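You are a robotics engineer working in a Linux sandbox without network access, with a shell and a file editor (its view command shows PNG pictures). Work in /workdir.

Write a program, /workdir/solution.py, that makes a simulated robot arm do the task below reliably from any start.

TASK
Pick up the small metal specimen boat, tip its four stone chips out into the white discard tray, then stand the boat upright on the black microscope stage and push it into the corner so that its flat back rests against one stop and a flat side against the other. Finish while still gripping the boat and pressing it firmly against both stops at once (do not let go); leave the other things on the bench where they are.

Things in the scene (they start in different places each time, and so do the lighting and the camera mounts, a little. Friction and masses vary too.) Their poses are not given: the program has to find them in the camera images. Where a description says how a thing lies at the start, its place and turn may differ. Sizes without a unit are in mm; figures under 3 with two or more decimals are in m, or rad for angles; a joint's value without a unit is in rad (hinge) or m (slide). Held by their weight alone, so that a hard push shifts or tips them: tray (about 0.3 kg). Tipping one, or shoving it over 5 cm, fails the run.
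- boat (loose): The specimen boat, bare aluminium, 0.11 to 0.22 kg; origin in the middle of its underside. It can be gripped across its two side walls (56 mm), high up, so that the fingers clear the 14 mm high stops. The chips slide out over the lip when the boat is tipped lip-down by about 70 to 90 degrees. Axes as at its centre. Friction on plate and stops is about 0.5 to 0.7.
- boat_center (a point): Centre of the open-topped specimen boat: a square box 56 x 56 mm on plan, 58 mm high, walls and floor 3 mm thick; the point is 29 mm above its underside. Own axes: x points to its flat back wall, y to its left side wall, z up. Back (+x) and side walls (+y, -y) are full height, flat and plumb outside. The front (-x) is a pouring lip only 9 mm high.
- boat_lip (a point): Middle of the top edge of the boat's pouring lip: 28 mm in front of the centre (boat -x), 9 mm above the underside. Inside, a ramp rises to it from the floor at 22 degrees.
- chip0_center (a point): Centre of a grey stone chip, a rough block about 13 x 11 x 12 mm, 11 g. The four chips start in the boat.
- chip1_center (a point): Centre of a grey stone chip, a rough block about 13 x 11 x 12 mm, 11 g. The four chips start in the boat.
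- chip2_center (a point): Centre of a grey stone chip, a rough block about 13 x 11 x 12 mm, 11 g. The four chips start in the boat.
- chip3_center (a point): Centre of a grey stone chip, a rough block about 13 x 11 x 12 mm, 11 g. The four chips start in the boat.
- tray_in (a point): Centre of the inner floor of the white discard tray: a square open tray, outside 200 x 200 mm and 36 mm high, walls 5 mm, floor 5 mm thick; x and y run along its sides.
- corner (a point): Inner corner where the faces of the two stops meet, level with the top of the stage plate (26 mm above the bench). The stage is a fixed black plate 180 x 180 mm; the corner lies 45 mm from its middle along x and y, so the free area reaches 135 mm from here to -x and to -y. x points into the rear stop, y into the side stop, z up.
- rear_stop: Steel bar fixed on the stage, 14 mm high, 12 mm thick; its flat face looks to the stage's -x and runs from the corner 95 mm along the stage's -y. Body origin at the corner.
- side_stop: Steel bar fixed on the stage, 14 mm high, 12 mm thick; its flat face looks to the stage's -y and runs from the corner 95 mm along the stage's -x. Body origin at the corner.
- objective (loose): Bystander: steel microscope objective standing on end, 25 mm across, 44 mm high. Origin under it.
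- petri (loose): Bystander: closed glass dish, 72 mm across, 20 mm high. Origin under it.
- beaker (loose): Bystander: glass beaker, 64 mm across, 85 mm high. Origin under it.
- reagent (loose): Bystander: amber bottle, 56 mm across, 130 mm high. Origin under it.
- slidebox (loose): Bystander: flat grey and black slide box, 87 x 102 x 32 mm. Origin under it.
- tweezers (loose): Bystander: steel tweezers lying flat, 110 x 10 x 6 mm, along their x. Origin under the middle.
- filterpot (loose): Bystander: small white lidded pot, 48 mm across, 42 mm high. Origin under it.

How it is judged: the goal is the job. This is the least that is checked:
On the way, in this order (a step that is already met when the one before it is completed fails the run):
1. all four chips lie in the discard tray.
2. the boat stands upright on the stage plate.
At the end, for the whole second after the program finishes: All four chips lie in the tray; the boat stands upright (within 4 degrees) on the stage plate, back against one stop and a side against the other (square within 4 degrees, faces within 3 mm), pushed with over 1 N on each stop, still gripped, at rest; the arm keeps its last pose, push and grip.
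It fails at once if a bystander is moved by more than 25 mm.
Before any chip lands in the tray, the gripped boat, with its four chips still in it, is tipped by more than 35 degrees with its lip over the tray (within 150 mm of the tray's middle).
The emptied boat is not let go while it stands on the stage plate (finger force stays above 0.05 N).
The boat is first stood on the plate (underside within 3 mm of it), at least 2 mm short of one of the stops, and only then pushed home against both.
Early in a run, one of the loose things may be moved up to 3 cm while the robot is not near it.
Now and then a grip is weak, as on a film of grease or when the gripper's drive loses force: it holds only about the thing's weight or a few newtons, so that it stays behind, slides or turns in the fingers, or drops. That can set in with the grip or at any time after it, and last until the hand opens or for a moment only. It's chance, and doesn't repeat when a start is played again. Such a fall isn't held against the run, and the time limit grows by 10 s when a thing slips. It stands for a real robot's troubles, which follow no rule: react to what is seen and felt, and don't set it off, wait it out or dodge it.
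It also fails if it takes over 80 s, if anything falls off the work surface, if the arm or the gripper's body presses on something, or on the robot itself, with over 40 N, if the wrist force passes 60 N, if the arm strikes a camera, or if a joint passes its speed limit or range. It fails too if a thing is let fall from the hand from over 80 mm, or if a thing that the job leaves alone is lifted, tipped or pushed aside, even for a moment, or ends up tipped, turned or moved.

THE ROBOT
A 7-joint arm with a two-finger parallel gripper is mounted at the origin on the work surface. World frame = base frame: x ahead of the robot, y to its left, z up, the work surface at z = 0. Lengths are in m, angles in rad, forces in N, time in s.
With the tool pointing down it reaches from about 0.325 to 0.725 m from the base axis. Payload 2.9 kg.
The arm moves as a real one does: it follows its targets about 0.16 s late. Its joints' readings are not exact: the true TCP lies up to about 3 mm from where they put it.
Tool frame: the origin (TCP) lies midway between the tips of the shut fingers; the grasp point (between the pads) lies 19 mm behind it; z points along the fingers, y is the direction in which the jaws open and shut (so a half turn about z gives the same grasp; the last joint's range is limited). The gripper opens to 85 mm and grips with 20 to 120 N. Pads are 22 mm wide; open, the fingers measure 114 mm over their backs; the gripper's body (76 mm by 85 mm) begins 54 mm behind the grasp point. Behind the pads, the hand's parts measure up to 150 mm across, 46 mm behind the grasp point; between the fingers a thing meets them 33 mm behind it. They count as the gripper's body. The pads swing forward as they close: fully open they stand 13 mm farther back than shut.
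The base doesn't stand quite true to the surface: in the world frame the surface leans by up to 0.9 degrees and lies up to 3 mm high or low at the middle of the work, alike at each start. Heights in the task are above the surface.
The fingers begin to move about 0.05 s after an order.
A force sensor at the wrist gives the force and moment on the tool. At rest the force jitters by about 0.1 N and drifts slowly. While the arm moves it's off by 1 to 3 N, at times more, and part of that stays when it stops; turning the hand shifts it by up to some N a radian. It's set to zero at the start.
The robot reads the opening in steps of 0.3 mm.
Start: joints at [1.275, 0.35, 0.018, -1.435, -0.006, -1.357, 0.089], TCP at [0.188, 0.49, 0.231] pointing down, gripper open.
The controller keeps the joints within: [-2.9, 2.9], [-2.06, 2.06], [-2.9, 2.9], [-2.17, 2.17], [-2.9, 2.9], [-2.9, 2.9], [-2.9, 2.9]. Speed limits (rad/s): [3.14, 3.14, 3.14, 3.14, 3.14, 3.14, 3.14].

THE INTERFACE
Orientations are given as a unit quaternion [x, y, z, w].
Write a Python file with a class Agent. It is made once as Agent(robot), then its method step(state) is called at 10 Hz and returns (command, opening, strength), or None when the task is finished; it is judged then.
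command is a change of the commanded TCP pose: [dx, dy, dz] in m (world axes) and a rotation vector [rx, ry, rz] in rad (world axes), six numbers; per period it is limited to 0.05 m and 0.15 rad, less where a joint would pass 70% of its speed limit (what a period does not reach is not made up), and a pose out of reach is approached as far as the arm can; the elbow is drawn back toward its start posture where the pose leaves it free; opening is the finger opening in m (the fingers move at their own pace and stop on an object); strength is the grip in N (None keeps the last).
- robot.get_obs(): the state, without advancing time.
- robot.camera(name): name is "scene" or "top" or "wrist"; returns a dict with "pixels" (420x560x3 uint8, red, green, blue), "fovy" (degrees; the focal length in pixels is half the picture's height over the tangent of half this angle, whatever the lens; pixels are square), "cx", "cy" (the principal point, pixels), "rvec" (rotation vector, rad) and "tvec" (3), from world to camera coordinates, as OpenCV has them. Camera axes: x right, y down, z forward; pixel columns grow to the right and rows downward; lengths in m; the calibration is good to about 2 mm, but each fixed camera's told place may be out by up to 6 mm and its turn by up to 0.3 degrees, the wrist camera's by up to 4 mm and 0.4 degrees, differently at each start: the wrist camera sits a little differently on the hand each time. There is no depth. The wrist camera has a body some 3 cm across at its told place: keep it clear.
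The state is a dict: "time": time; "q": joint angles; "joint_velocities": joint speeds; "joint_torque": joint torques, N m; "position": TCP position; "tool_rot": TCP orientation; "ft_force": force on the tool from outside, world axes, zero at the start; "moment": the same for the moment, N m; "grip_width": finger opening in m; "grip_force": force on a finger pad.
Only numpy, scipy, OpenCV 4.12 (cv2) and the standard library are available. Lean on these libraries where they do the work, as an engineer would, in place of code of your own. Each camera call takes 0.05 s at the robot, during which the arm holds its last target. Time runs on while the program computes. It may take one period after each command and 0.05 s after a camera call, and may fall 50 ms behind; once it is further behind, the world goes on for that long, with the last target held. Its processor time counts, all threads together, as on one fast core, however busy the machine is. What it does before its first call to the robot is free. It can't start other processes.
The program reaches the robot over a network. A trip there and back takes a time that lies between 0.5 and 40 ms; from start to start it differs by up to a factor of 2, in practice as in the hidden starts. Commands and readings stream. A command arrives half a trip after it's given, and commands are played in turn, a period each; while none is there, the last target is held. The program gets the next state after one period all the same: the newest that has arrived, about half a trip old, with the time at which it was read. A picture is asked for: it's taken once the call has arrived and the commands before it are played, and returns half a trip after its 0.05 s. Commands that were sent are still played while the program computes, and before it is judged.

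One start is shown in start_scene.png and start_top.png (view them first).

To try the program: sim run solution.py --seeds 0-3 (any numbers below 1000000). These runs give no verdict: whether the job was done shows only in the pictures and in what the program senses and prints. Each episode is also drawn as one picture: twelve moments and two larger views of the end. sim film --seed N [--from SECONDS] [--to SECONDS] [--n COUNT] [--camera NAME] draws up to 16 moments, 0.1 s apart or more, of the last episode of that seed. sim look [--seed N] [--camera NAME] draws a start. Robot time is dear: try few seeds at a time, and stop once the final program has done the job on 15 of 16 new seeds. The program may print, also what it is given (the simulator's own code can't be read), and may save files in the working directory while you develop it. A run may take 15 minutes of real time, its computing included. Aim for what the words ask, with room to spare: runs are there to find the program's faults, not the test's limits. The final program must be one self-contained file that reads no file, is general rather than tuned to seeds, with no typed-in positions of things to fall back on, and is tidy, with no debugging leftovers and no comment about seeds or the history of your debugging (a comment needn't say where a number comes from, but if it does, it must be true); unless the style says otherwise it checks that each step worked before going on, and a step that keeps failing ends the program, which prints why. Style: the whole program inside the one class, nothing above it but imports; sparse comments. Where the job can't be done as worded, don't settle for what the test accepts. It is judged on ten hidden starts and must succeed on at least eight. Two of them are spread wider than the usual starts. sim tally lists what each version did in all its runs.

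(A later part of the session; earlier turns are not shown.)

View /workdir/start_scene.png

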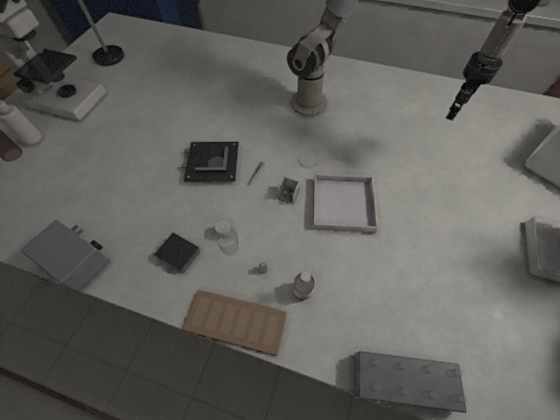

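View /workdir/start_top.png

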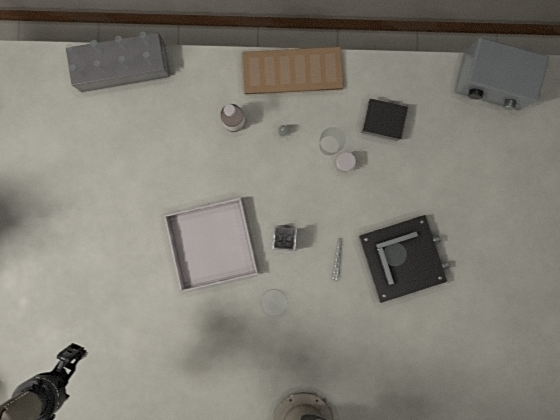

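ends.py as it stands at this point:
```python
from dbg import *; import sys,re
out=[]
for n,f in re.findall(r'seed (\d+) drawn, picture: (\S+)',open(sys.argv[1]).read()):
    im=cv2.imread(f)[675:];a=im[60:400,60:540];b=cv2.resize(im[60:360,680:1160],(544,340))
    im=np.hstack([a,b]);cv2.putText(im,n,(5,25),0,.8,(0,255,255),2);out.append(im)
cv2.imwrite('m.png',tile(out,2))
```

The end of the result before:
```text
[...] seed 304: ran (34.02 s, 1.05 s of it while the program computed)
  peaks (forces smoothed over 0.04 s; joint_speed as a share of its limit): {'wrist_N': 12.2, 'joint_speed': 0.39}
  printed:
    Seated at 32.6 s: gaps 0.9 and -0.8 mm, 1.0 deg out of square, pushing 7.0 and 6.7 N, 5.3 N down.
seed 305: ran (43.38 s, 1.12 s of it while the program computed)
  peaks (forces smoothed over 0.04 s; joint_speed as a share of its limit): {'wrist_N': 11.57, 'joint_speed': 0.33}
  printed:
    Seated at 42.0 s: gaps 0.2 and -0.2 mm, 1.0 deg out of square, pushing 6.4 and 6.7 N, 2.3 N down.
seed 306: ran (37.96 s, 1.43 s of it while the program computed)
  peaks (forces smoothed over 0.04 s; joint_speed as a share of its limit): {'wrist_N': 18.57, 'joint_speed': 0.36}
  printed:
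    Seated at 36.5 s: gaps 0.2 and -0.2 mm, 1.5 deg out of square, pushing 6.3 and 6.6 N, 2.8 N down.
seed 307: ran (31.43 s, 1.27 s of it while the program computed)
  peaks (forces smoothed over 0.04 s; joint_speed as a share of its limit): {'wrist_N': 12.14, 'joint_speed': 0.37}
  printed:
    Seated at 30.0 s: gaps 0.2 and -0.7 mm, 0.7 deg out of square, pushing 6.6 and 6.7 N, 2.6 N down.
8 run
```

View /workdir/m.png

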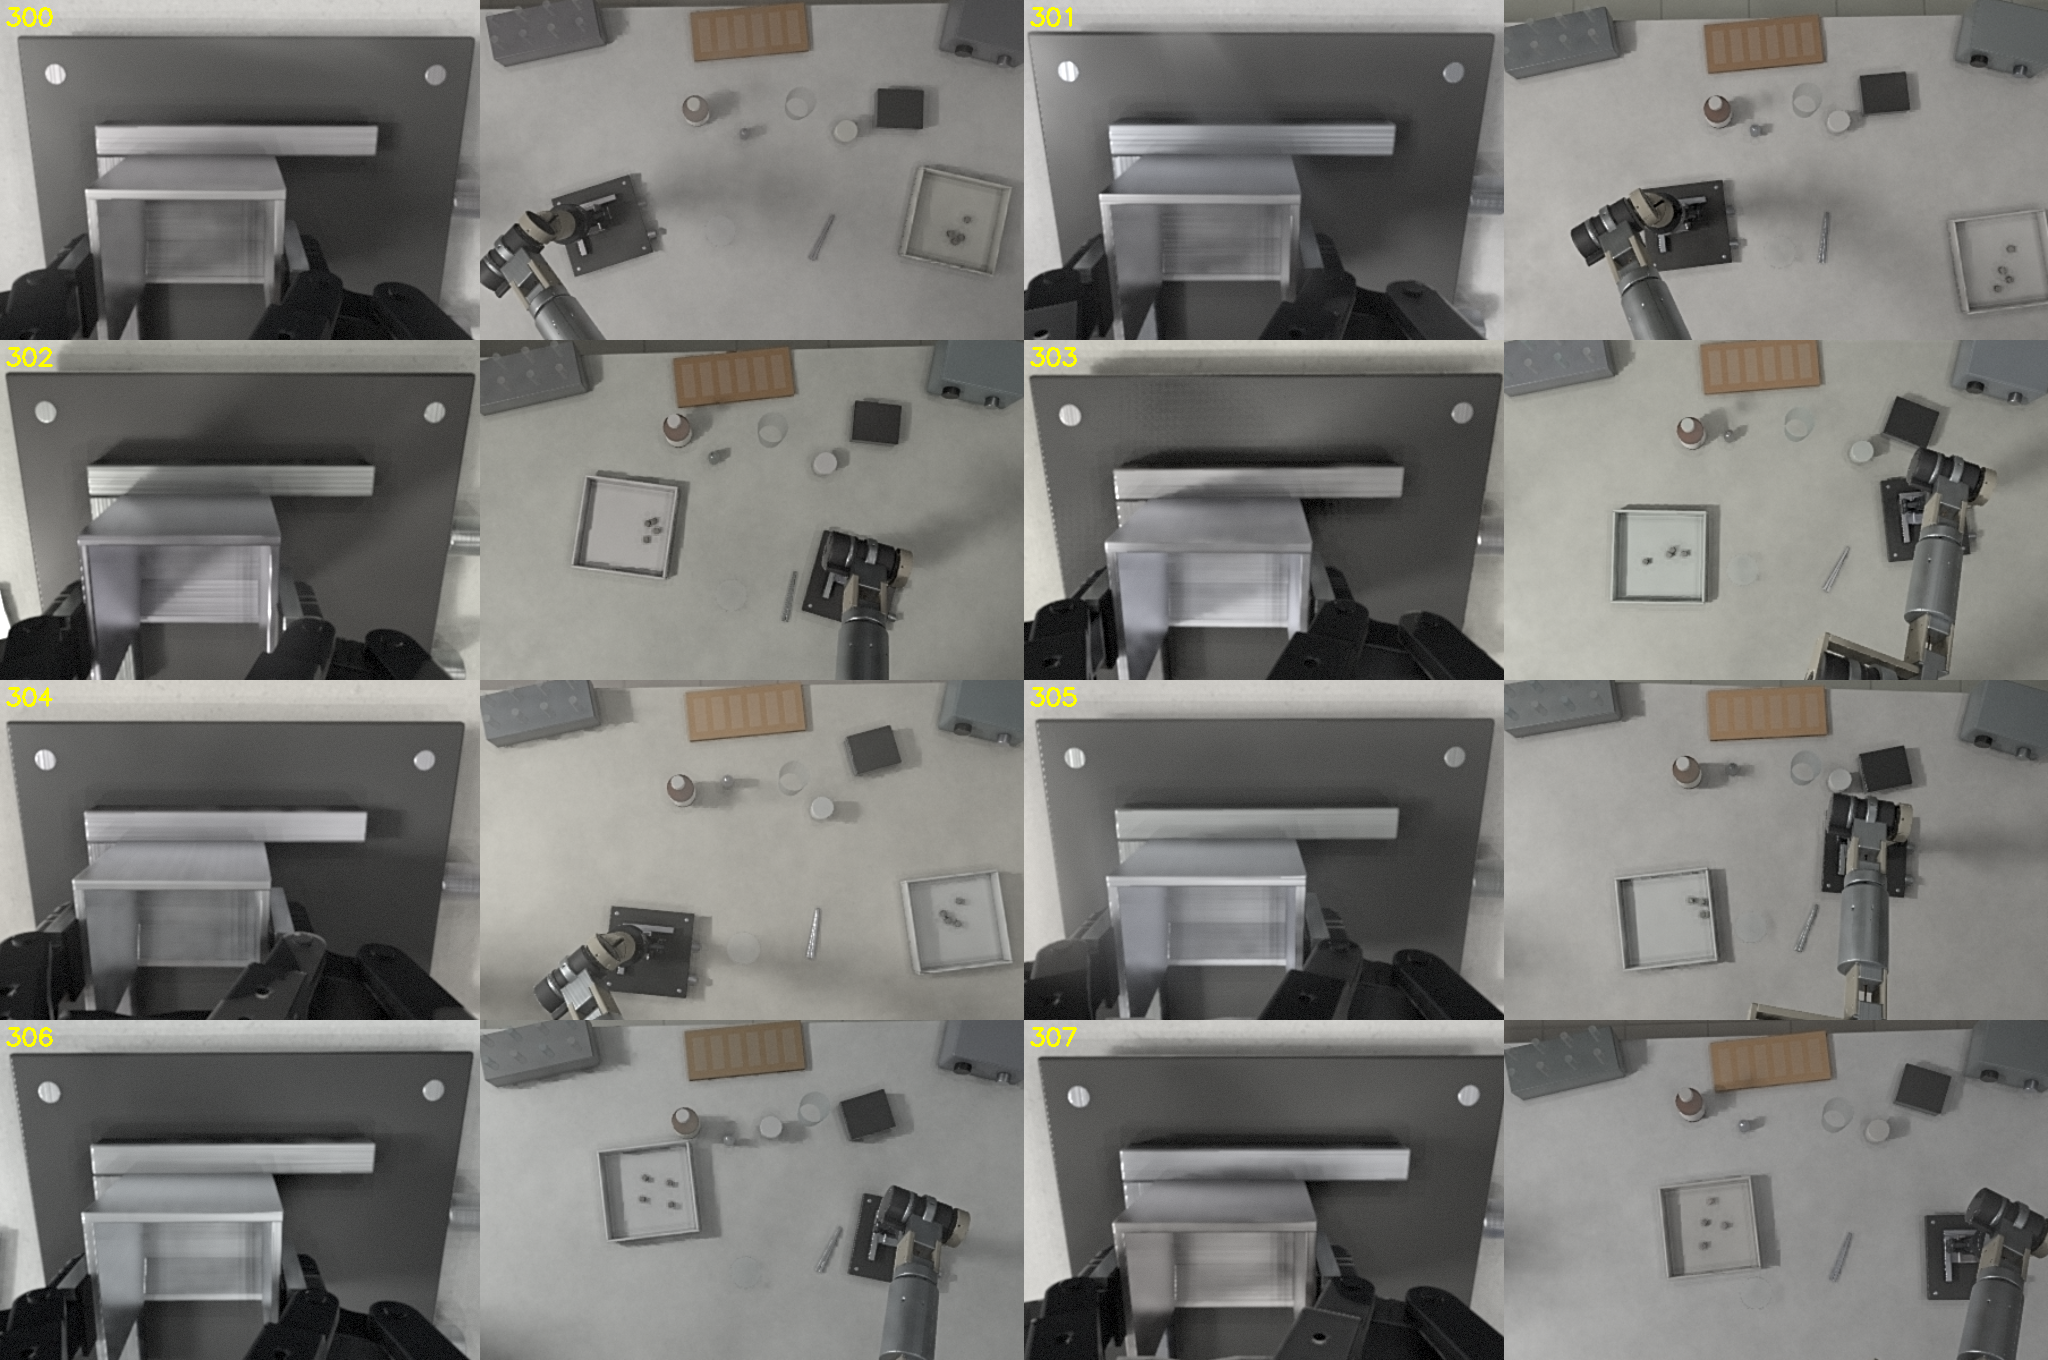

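```bash
cd /workdir; sim run solution.py --seeds 308-315 | tee f4.txt | grep -v drawn; python3 ends.py f4.txt; sim film --seed 305 --camera wrist --from 20 --to 35 --n 16
```

View /workdir/m.png

```text
seed 308: ran (37.3 s, 1.12 s of it while the program computed)
  peaks (forces smoothed over 0.04 s; joint_speed as a share of its limit): {'wrist_N': 22.09, 'joint_speed': 0.36}
  printed:
    Seated at 35.9 s: gaps -0.3 and 0.3 mm, 0.4 deg out of square, pushing 7.6 and 7.1 N, 3.2 N down.
seed 309: ran (40.85 s, 1.38 s of it while the program computed)
  peaks (forces smoothed over 0.04 s; joint_speed as a share of its limit): {'wrist_N': 20.97, 'joint_speed': 0.42}
  printed:
    Seated at 39.4 s: gaps -0.5 and 0.1 mm, 1.2 deg out of square, pushing 10.0 and 6.4 N, 3.0 N down.
seed 310: ran (34.58 s, 1.17 s of it while the program computed)
  peaks (forces smoothed over 0.04 s; joint_speed as a share of its limit): {'wrist_N': 20.15, 'joint_speed': 0.46}
  printed:
    Seated at 33.1 s: gaps 0.1 and -0.3 mm, 0.7 deg out of square, pushing 6.7 and 6.8 N, 6.1 N down.
seed 311: ran (35.83 s, 1.25 s of it while the program computed)
  peaks (forces smoothed over 0.04 s; joint_speed as a share of its limit): {'wrist_N': 11.42, 'joint_speed': 0.47}
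  printed:
    Seated at 34.4 s: gaps -0.6 and 0.0 mm, 0.6 deg out of square, pushing 7.6 and 6.7 N, 3.6 N down.
seed 312: ran (40.29 s, 1.27 s of it while the program computed)
  peaks (forces smoothed over 0.04 s; joint_speed as a share of its limit): {'wrist_N': 19.71, 'joint_speed': 0.38}
  printed:
    Seated at 38.9 s: gaps -0.1 and -0.2 mm, 1.1 deg out of square, pushing 8.5 and 7.2 N, 2.9 N down.
seed 313: ran (32.3 s, 1.37 s of it while the program computed)
  peaks (forces smoothed over 0.04 s; joint_speed as a share of its limit): {'wrist_N': 18.89, 'joint_speed': 0.36}
  printed:
    Seated at 30.9 s: gaps 0.1 and -0.6 mm, 0.3 deg out of square, pushing 7.6 and 8.4 N, 1.8 N down.
seed 314: ran (50.83 s, 1.52 s of it while the program computed)
  peaks (forces smoothed over 0.04 s; joint_speed as a share of its limit): {'wrist_N': 19.72, 'joint_speed': 0.36}
  printed:
    The boat needs another grip: setting it down.
    Seated at 49.4 s: gaps 0.0 and 0.4 mm, 1.0 deg out of square, pushing 6.3 and 7.1 N, 3.9 N down.
seed 315: ran (34.45 s, 1.32 s of it while the program computed)
  peaks (forces smoothed over 0.04 s; joint_speed as a share of its limit): {'wrist_N': 11.72, 'joint_speed': 0.4}
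  printed:
    Seated at 33.0 s: gaps -0.4 and 0.0 mm, 0.5 deg out of square, pushing 8.4 and 6.2 N, 4.1 N down.
8 run
picture: /workdir/pics/part_0_305.png
```

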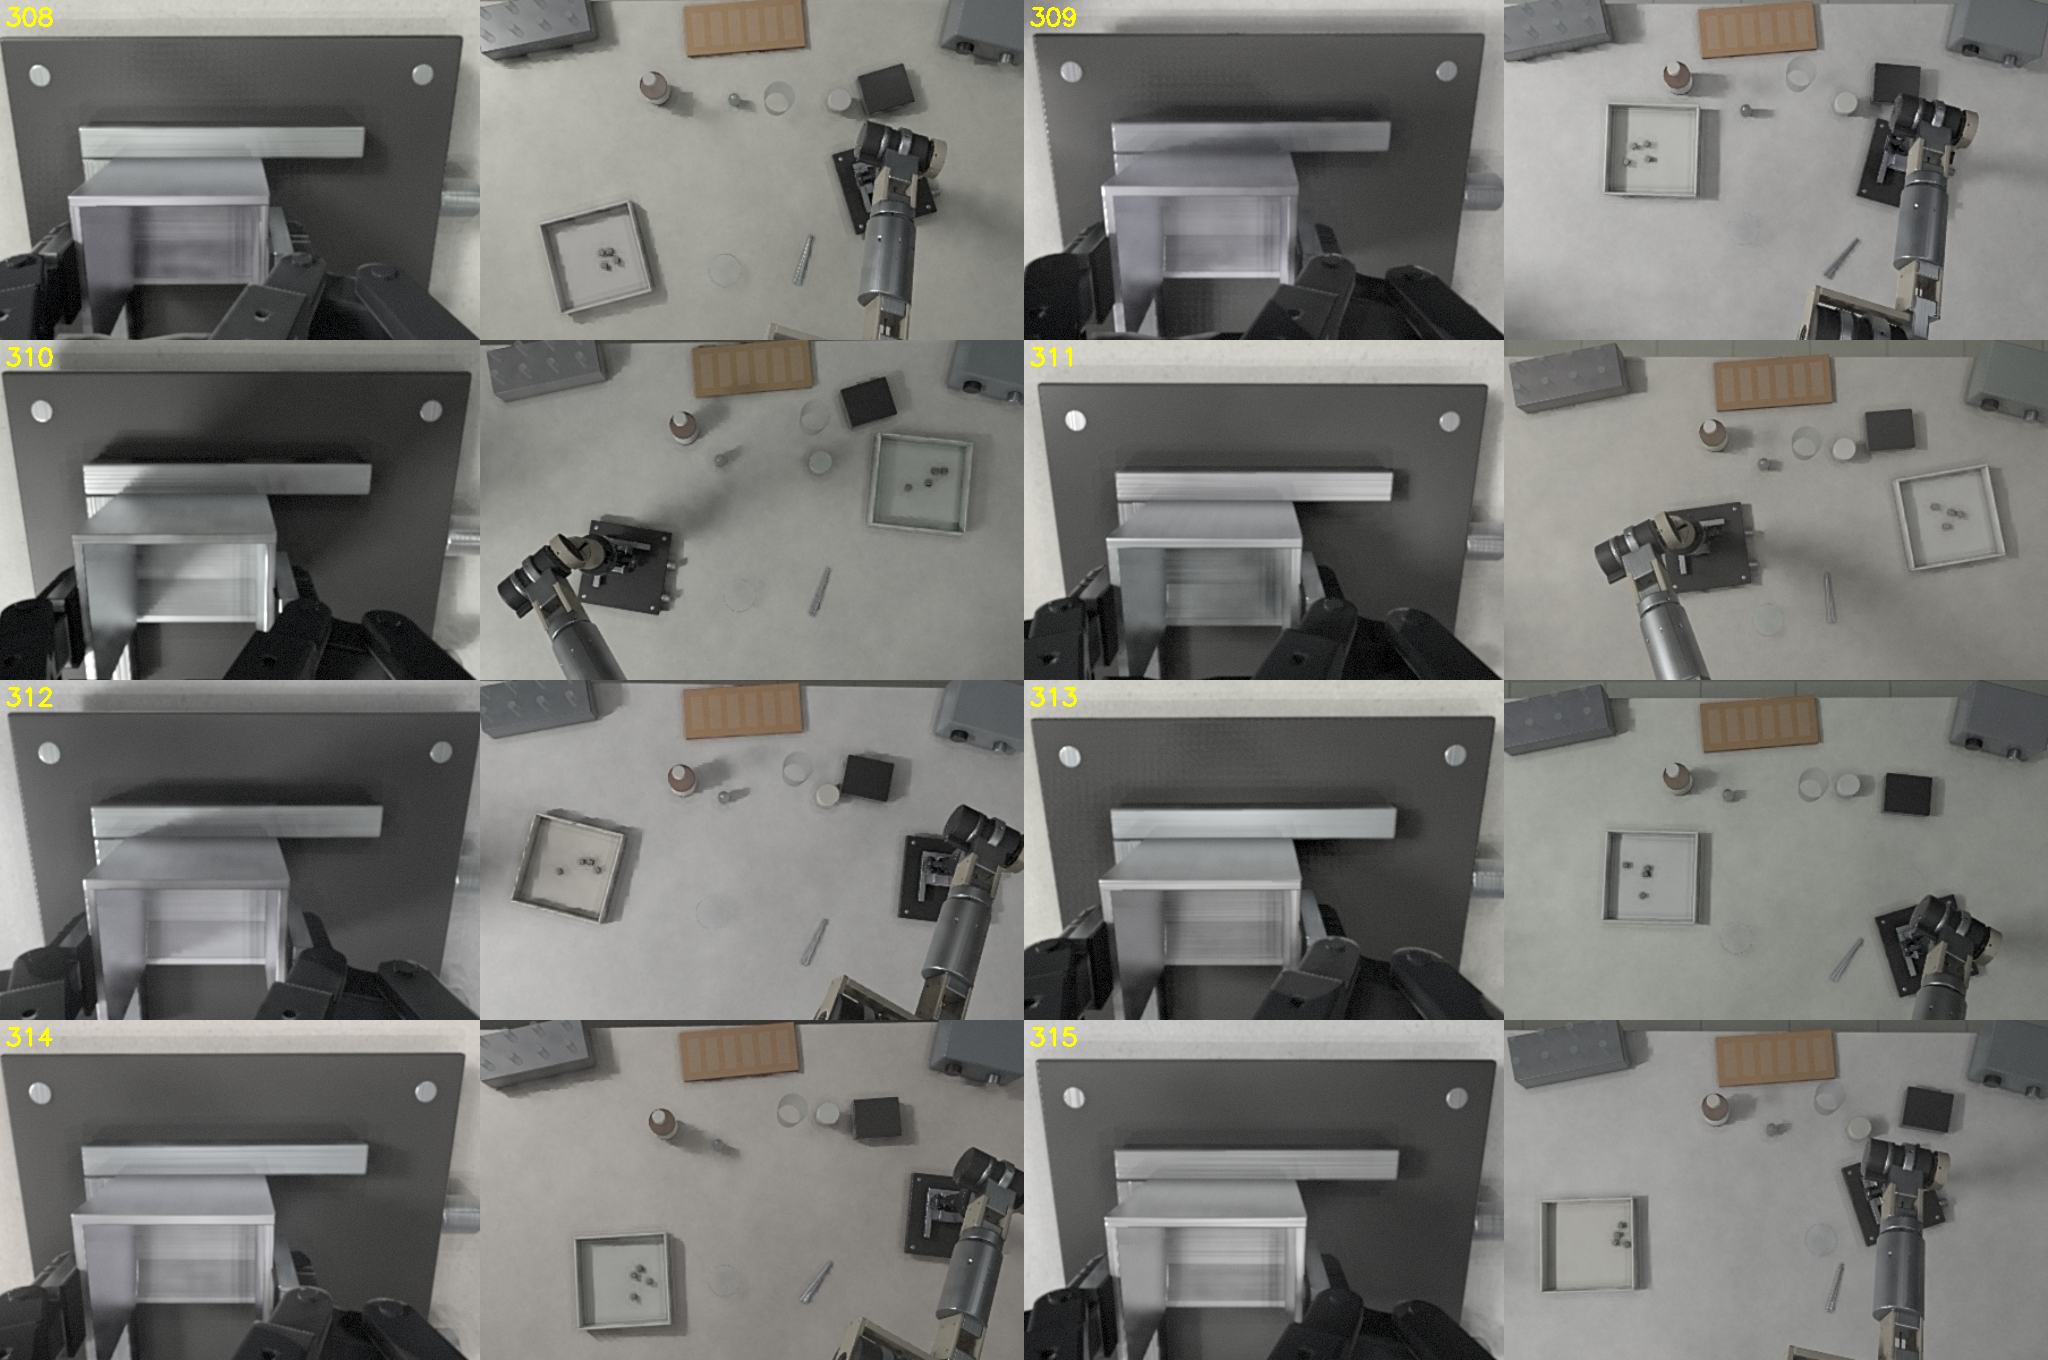

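View /workdir/pics/part_0_305.png

```bash
cd /workdir; sim tally; cat f3.txt | head -40; ls pics | tail -30; cat ends.py
```

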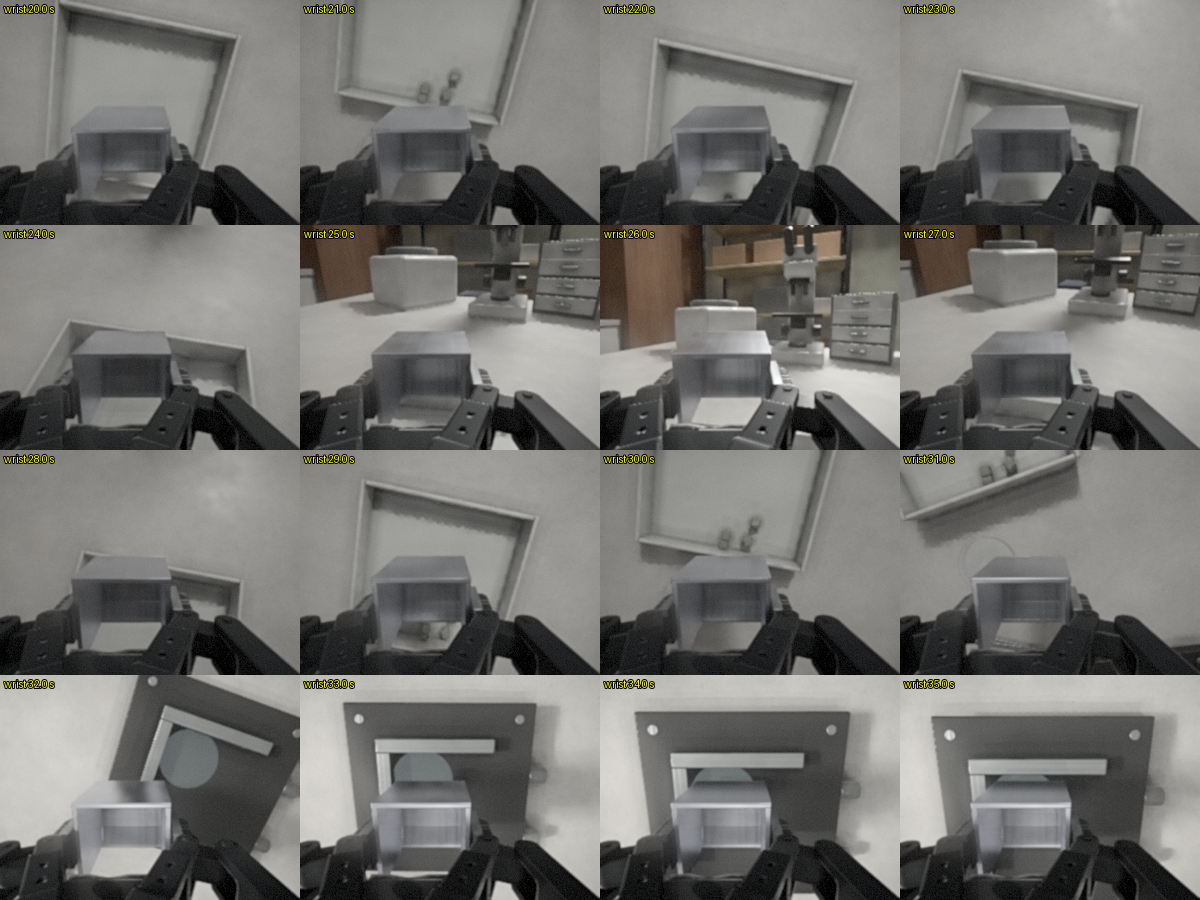

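```text
versions 1-5: 11 runs
version 6, dev.py: 4 runs, on seeds 3-6; peak wrist force 23 N, highest fall 38 mm, largest shift of a thing to be left alone 0 mm
version 7, dev.py: 1 runs, on seeds 7; peak wrist force 19 N, highest fall 31 mm, largest shift of a thing to be left alone 0 mm
version 8, dev.py: 1 runs, on seeds 8; peak wrist force 14 N, highest fall 34 mm, largest shift of a thing to be left alone 0 mm
version 9, dev.py: 1 runs, on seeds 7; peak wrist force 20 N, highest fall 29 mm, largest shift of a thing to be left alone 0 mm
version 10, dev.py: 1 runs, on seeds 9; peak wrist force 14 N, highest fall 21 mm, largest shift of a thing to be left alone 0 mm
version 11, dev.py: 6 runs, on seeds 9-14; peak wrist force 20 N, highest fall 45 mm, largest shift of a thing to be left alone 0 mm
version 12, dev.py: 1 runs, on seeds 15; peak wrist force 18 N, highest fall 26 mm, largest shift of a thing to be left alone 0 mm
version 13, dev.py: 1 runs, on seeds 16; peak wrist force 16 N, highest fall 25 mm, largest shift of a thing to be left alone 0 mm
version 14, solution.py: 8 runs, on seeds 100-107; peak wrist force 24 N, highest fall 40 mm, largest shift of a thing to be left alone 0 mm
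version 15, dev.py: 1 runs, on seeds 100; peak wrist force 19 N, highest fall 26 mm, largest shift of a thing to be left alone 0 mm
version 16, solution.py: 9 runs, on seeds 100,200-207; peak wrist force 22 N, highest fall 48 mm, largest shift of a thing to be left alone 0 mm
version 17, solution.py as it stands: 16 runs, on seeds 300-315; peak wrist force 22 N, highest fall 57 mm, largest shift of a thing to be left alone 0 mm
seed 300: ran (37.11 s, 1.42 s of it while the program computed)
  peaks (forces smoothed over 0.04 s; joint_speed as a share of its limit): {'wrist_N': 14.4, 'joint_speed': 0.4}
  printed:
    Seated at 35.6 s: gaps 0.0 and -1.1 mm, 0.9 deg out of square, pushing 8.9 and 6.5 N, 3.8 N down.
seed 301: ran (37.01 s, 1.62 s of it while the program computed)
  peaks (forces smoothed over 0.04 s; joint_speed as a share of its limit): {'wrist_N': 13.84, 'joint_speed': 0.36}
  printed:
    Seated at 35.6 s: gaps 0.4 and -0.1 mm, 1.0 deg out of square, pushing 7.8 and 6.7 N, 3.4 N down.
seed 302: ran (36.98 s, 1.63 s of it while the program computed)
  peaks (forces smoothed over 0.04 s; joint_speed as a share of its limit): {'wrist_N': 18.92, 'joint_speed': 0.42}
  printed:
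    Seated at 35.5 s: gaps 0.4 and -0.3 mm, 1.3 deg out of square, pushing 8.9 and 7.8 N, 2.7 N down.
seed 303: ran (37.19 s, 1.48 s of it while the program computed)
  peaks (forces smoothed over 0.04 s; joint_speed as a share of its limit): {'wrist_N': 16.7, 'joint_speed': 0.3}
  printed:
    Seated at 35.8 s: gaps -0.0 and -0.0 mm, 1.4 deg out of square, pushing 7.1 and 7.3 N, 2.9 N down.
seed 304: ran (34.02 s, 1.05 s of it while the program computed)
  peaks (forces smoothed over 0.04 s; joint_speed as a share of its limit): {'wrist_N': 12.2, 'joint_speed': 0.39}
  printed:
    Seated at 32.6 s: gaps 0.9 and -0.8 mm, 1.0 deg out of square, pushing 7.0 and 6.7 N, 5.3 N down.
seed 305: ran (43.38 s, 1.12 s of it while the program computed)
  peaks (forces smoothed over 0.04 s; joint_speed as a share of its limit): {'wrist_N': 11.57, 'joint_speed': 0.33}
  printed:
    Seated at 42.0 s: gaps 0.2 and -0.2 mm, 1.0 deg out of square, pushing 6.4 and 6.7 N, 2.3 N down.
seed 306: ran (37.96 s, 1.43 s of it while the program computed)
  peaks (forces smoothed over 0.04 s; joint_speed as a share of its limit): {'wrist_N': 18.57, 'joint_speed': 0.36}
  printed:
    Seated at 36.5 s: gaps 0.2 and -0.2 mm, 1.5 deg out of square, pushing 6.3 and 6.6 N, 2.8 N down.
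seed 307: ran (31.43 s, 1.27 s of it while the program computed)
  peaks (forces smoothed over 0.04 s; joint_speed as a share of its limit): {'wrist_N': 12.14, 'joint_speed': 0.37}
  printed:
    Seated at 30.0 s: gaps 0.2 and -0.7 mm, 0.7 deg out of square, pushing 6.6 and 6.7 N, 2.6 N down.
seed 300 drawn, picture: /workdir/pics/film_53_300.png
seed 301 drawn, picture: /workdir/pics/film_53_301.png
seed 302 drawn, picture: /workdir/pics/film_53_302.png
seed 303 drawn, picture: /workdir/pics/film_53_303.png
seed 304 drawn, picture: /workdir/pics/film_53_304.png
seed 305 drawn, picture: /workdir/pics/film_53_305.png
seed 306 drawn, picture: /workdir/pics/film_53_306.png
seed 307 drawn, picture: /workdir/pics/film_53_307.png
film_61_309.png
film_61_310.png
film_61_311.png
film_61_312.png
film_61_313.png
film_61_314.png
film_61_315.png
film_6_0.png
look_1.png
look_10.png
look_11.png
look_12.png
look_13.png
look_14.png
look_15.png
look_16.png
look_17.png
look_18.png
look_19.png
look_2.png
look_20.png
look_21.png
look_3.png
look_4.png
look_5.png
look_6.png
look_7.png
look_8.png
look_9.png
part_0_305.png
from dbg import *; import sys,re
out=[]
for n,f in re.findall(r'seed (\d+) drawn, picture: (\S+)',open(sys.argv[1]).read()):
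    im=cv2.imread(f)[675:];a=im[60:400,60:540];b=cv2.resize(im[60:360,680:1160],(544,340))
    im=np.hstack([a,b]);cv2.putText(im,n,(5,25),0,.8,(0,255,255),2);out.append(im)
cv2.imwrite('m.png',tile(out,2))
```

```bash
cd /workdir; sim film --seed 305 --from 29.6 --to 30.6 --n 4 --camera wrist; cp pics/part_0_305.png w305.png; ls -t pics | head -3; sim film --seed 305 --from 42 --to 43 --n 1 --camera top; ls -t pics | head -3; grep -n "def .*chip\|def .*pour\|def empty" solution.py
```

```text
picture: /workdir/pics/part_1_305.png
part_1_305.png
part_0_305.png
film_61_315.png
picture: /workdir/pics/part_2_305.png
part_2_305.png
part_1_305.png
part_0_305.png
223:    def empty(self):
247:    def pour(self, yaw, steepest):
268:    def count_chips(self):
432:    def pour_yaw(self, pos):
```

View /workdir/pics/part_1_305.png

View /workdir/pics/part_2_305.png

```bash
cd /workdir; sed -n 220,300p solution.py
```

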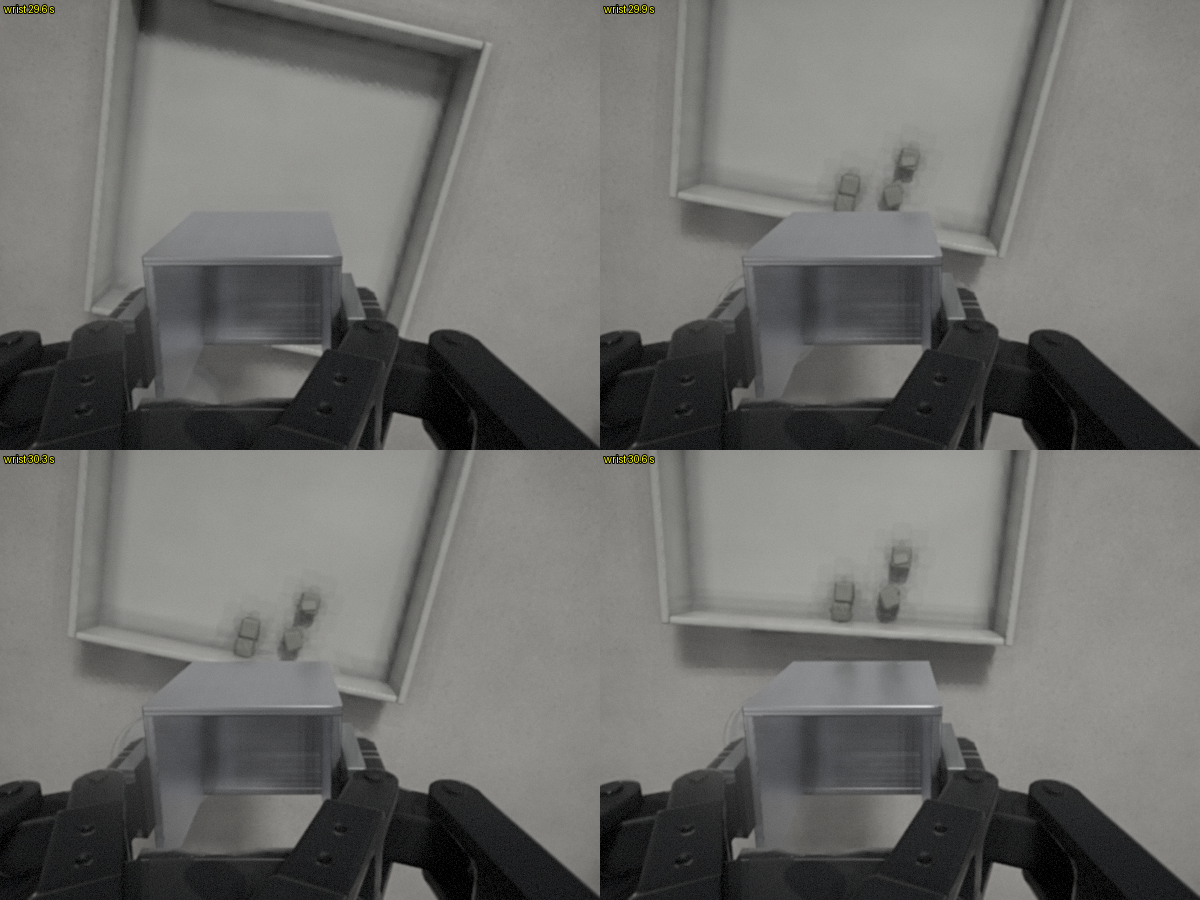

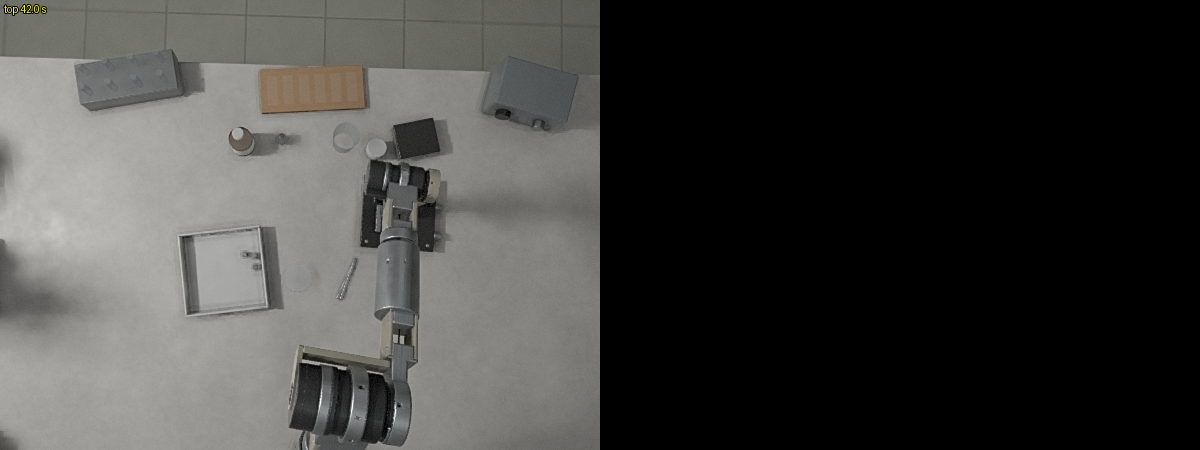

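```text
        yield from self.wait(2)
        yield from self.lower(target[2] - .006, .0012, 2.)

    def empty(self):
        yaw = self.pour_yaw(self.tray[1])
        ahead = self.turn(yaw)[:, 0]
        spot = self.reachable(self.tray[1]) + .035 * ahead + [0, 0, self.CARRY_HEIGHT]
        yield from self.carry(self.tcp_for(spot, yaw, 0.), yaw, 0.)
        yield from self.wait(3)
        rot, centre = self.tray
        rots = [self.turn(a) @ rot for a in np.radians(np.arange(-9, 10, 3))]
        score, rot, centre = self.search(self.tray_model, self.look_past_boat(), rots, self.grid(centre, .045, .003),
                                         self.flat_moves(.002, 0, .02))
        if score < .1:
            raise self.Failure("the tray is not under the boat")
        self.tray = rot, centre
        if self.poured and (yield from self.count_chips())[0] >= 4:
            return
        for steepest in np.radians([90, 97]):
            self.poured = True
            yield from self.pour(yaw, steepest)
            chips, doubtful = yield from self.count_chips()
            if chips >= 4:
                return
        if chips + doubtful < 4:
            raise self.Failure(f"only {chips} chips are seen in the tray")

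    def pour(self, yaw, steepest):
        rot, pos = self.held
        lip = pos + rot @ [-self.HALF, 0, .009 - self.HALF_HEIGHT]

        # The chips leave low and beyond the middle, as they roll back towards the hand.
        # The lip then rises so that the level hand clears the tray's wall and the low things.
        def tcp(tilt):
            angle = np.degrees(tilt)
            place = [np.interp(angle, [0, 35], [.007, .03]), 0,
                     np.interp(angle, [0, 20, 42, 62, 78, 90, 100], [.071, .064, .036, .036, .052, .072, .095])]
            return self.reachable(self.tray[1]) + self.turn(yaw) @ place - self.turn(yaw, tilt) @ lip

        steepest = min(steepest - self.pitch(rot), np.radians(99))
        yield from self.move(tcp(0.), yaw, 0.)
        for tilt in steepest * self.ease(32):
            yield from self.send(tcp(tilt), yaw, tilt)
        yield from self.wait(7)
        for u in self.ease(22):
            tilt = steepest * (1 - u)
            yield from self.send(np.r_[tcp(tilt)[:2], (1 - u) * tcp(steepest)[2] + u * .12], yaw, tilt)

    def count_chips(self):
        """Chips seen in the tray, and dark spots in its corners that may be chips or shadows."""
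        rot, centre = self.tray
        ticks = np.arange(-100, 101) / 1000
        floor = np.stack(np.broadcast_arrays(ticks[:, None], ticks, .008), -1) @ rot.T + centre
        plan = np.ones(floor.shape[:2], np.float32)
        for back in (.015, .11):
            yield from self.move(centre + self.turn(self.yaw) @ [-back, 0, .12])
            yield from self.wait(2)
            view = self.look_past_boat()
            pixels = self.project(view, floor)
            seen = self.sample(view["clear"], pixels) > .99
            grey = self.sample(view["grey"], pixels)
            plan[seen] = grey[seen] / np.percentile(grey[seen], 70)
        # Closing along either wall keeps the walls and their shadows in the background.
        line = np.ones((1, 61), np.uint8)
        background = np.minimum(*(cv2.morphologyEx(plan, cv2.MORPH_CLOSE, k) for k in (line, line.T)))
        dark = cv2.morphologyEx((plan < .82 * background).astype(np.uint8), cv2.MORPH_OPEN, np.ones((5, 5), np.uint8))
        _, _, stats, middles = cv2.connectedComponentsWithStats(dark)
        areas, cornered = stats[1:, cv2.CC_STAT_AREA], np.abs(middles[1:] - 100).min(1) > 68
        spots = areas[(areas > 100) & ~cornered]
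        single = spots[(spots > 200) & (spots < 450)]
        one_chip = np.clip(single.mean(), 270, 360) if len(single) else 320  # mm2, with its shadow
        return int(np.maximum(1, np.round(spots / one_chip)).sum()), int((cornered & (areas > 100)).sum())

    def seat(self):
        rot, corner = self.stage
        yaw = self.bearing(corner) + self.wrap(self.heading(rot) - self.bearing(corner))

        def short_by(gap, height):
            spot = corner + rot @ [-self.HALF - gap, -self.HALF - gap, height]
            return self.tcp_for(spot, yaw, self.level())
```

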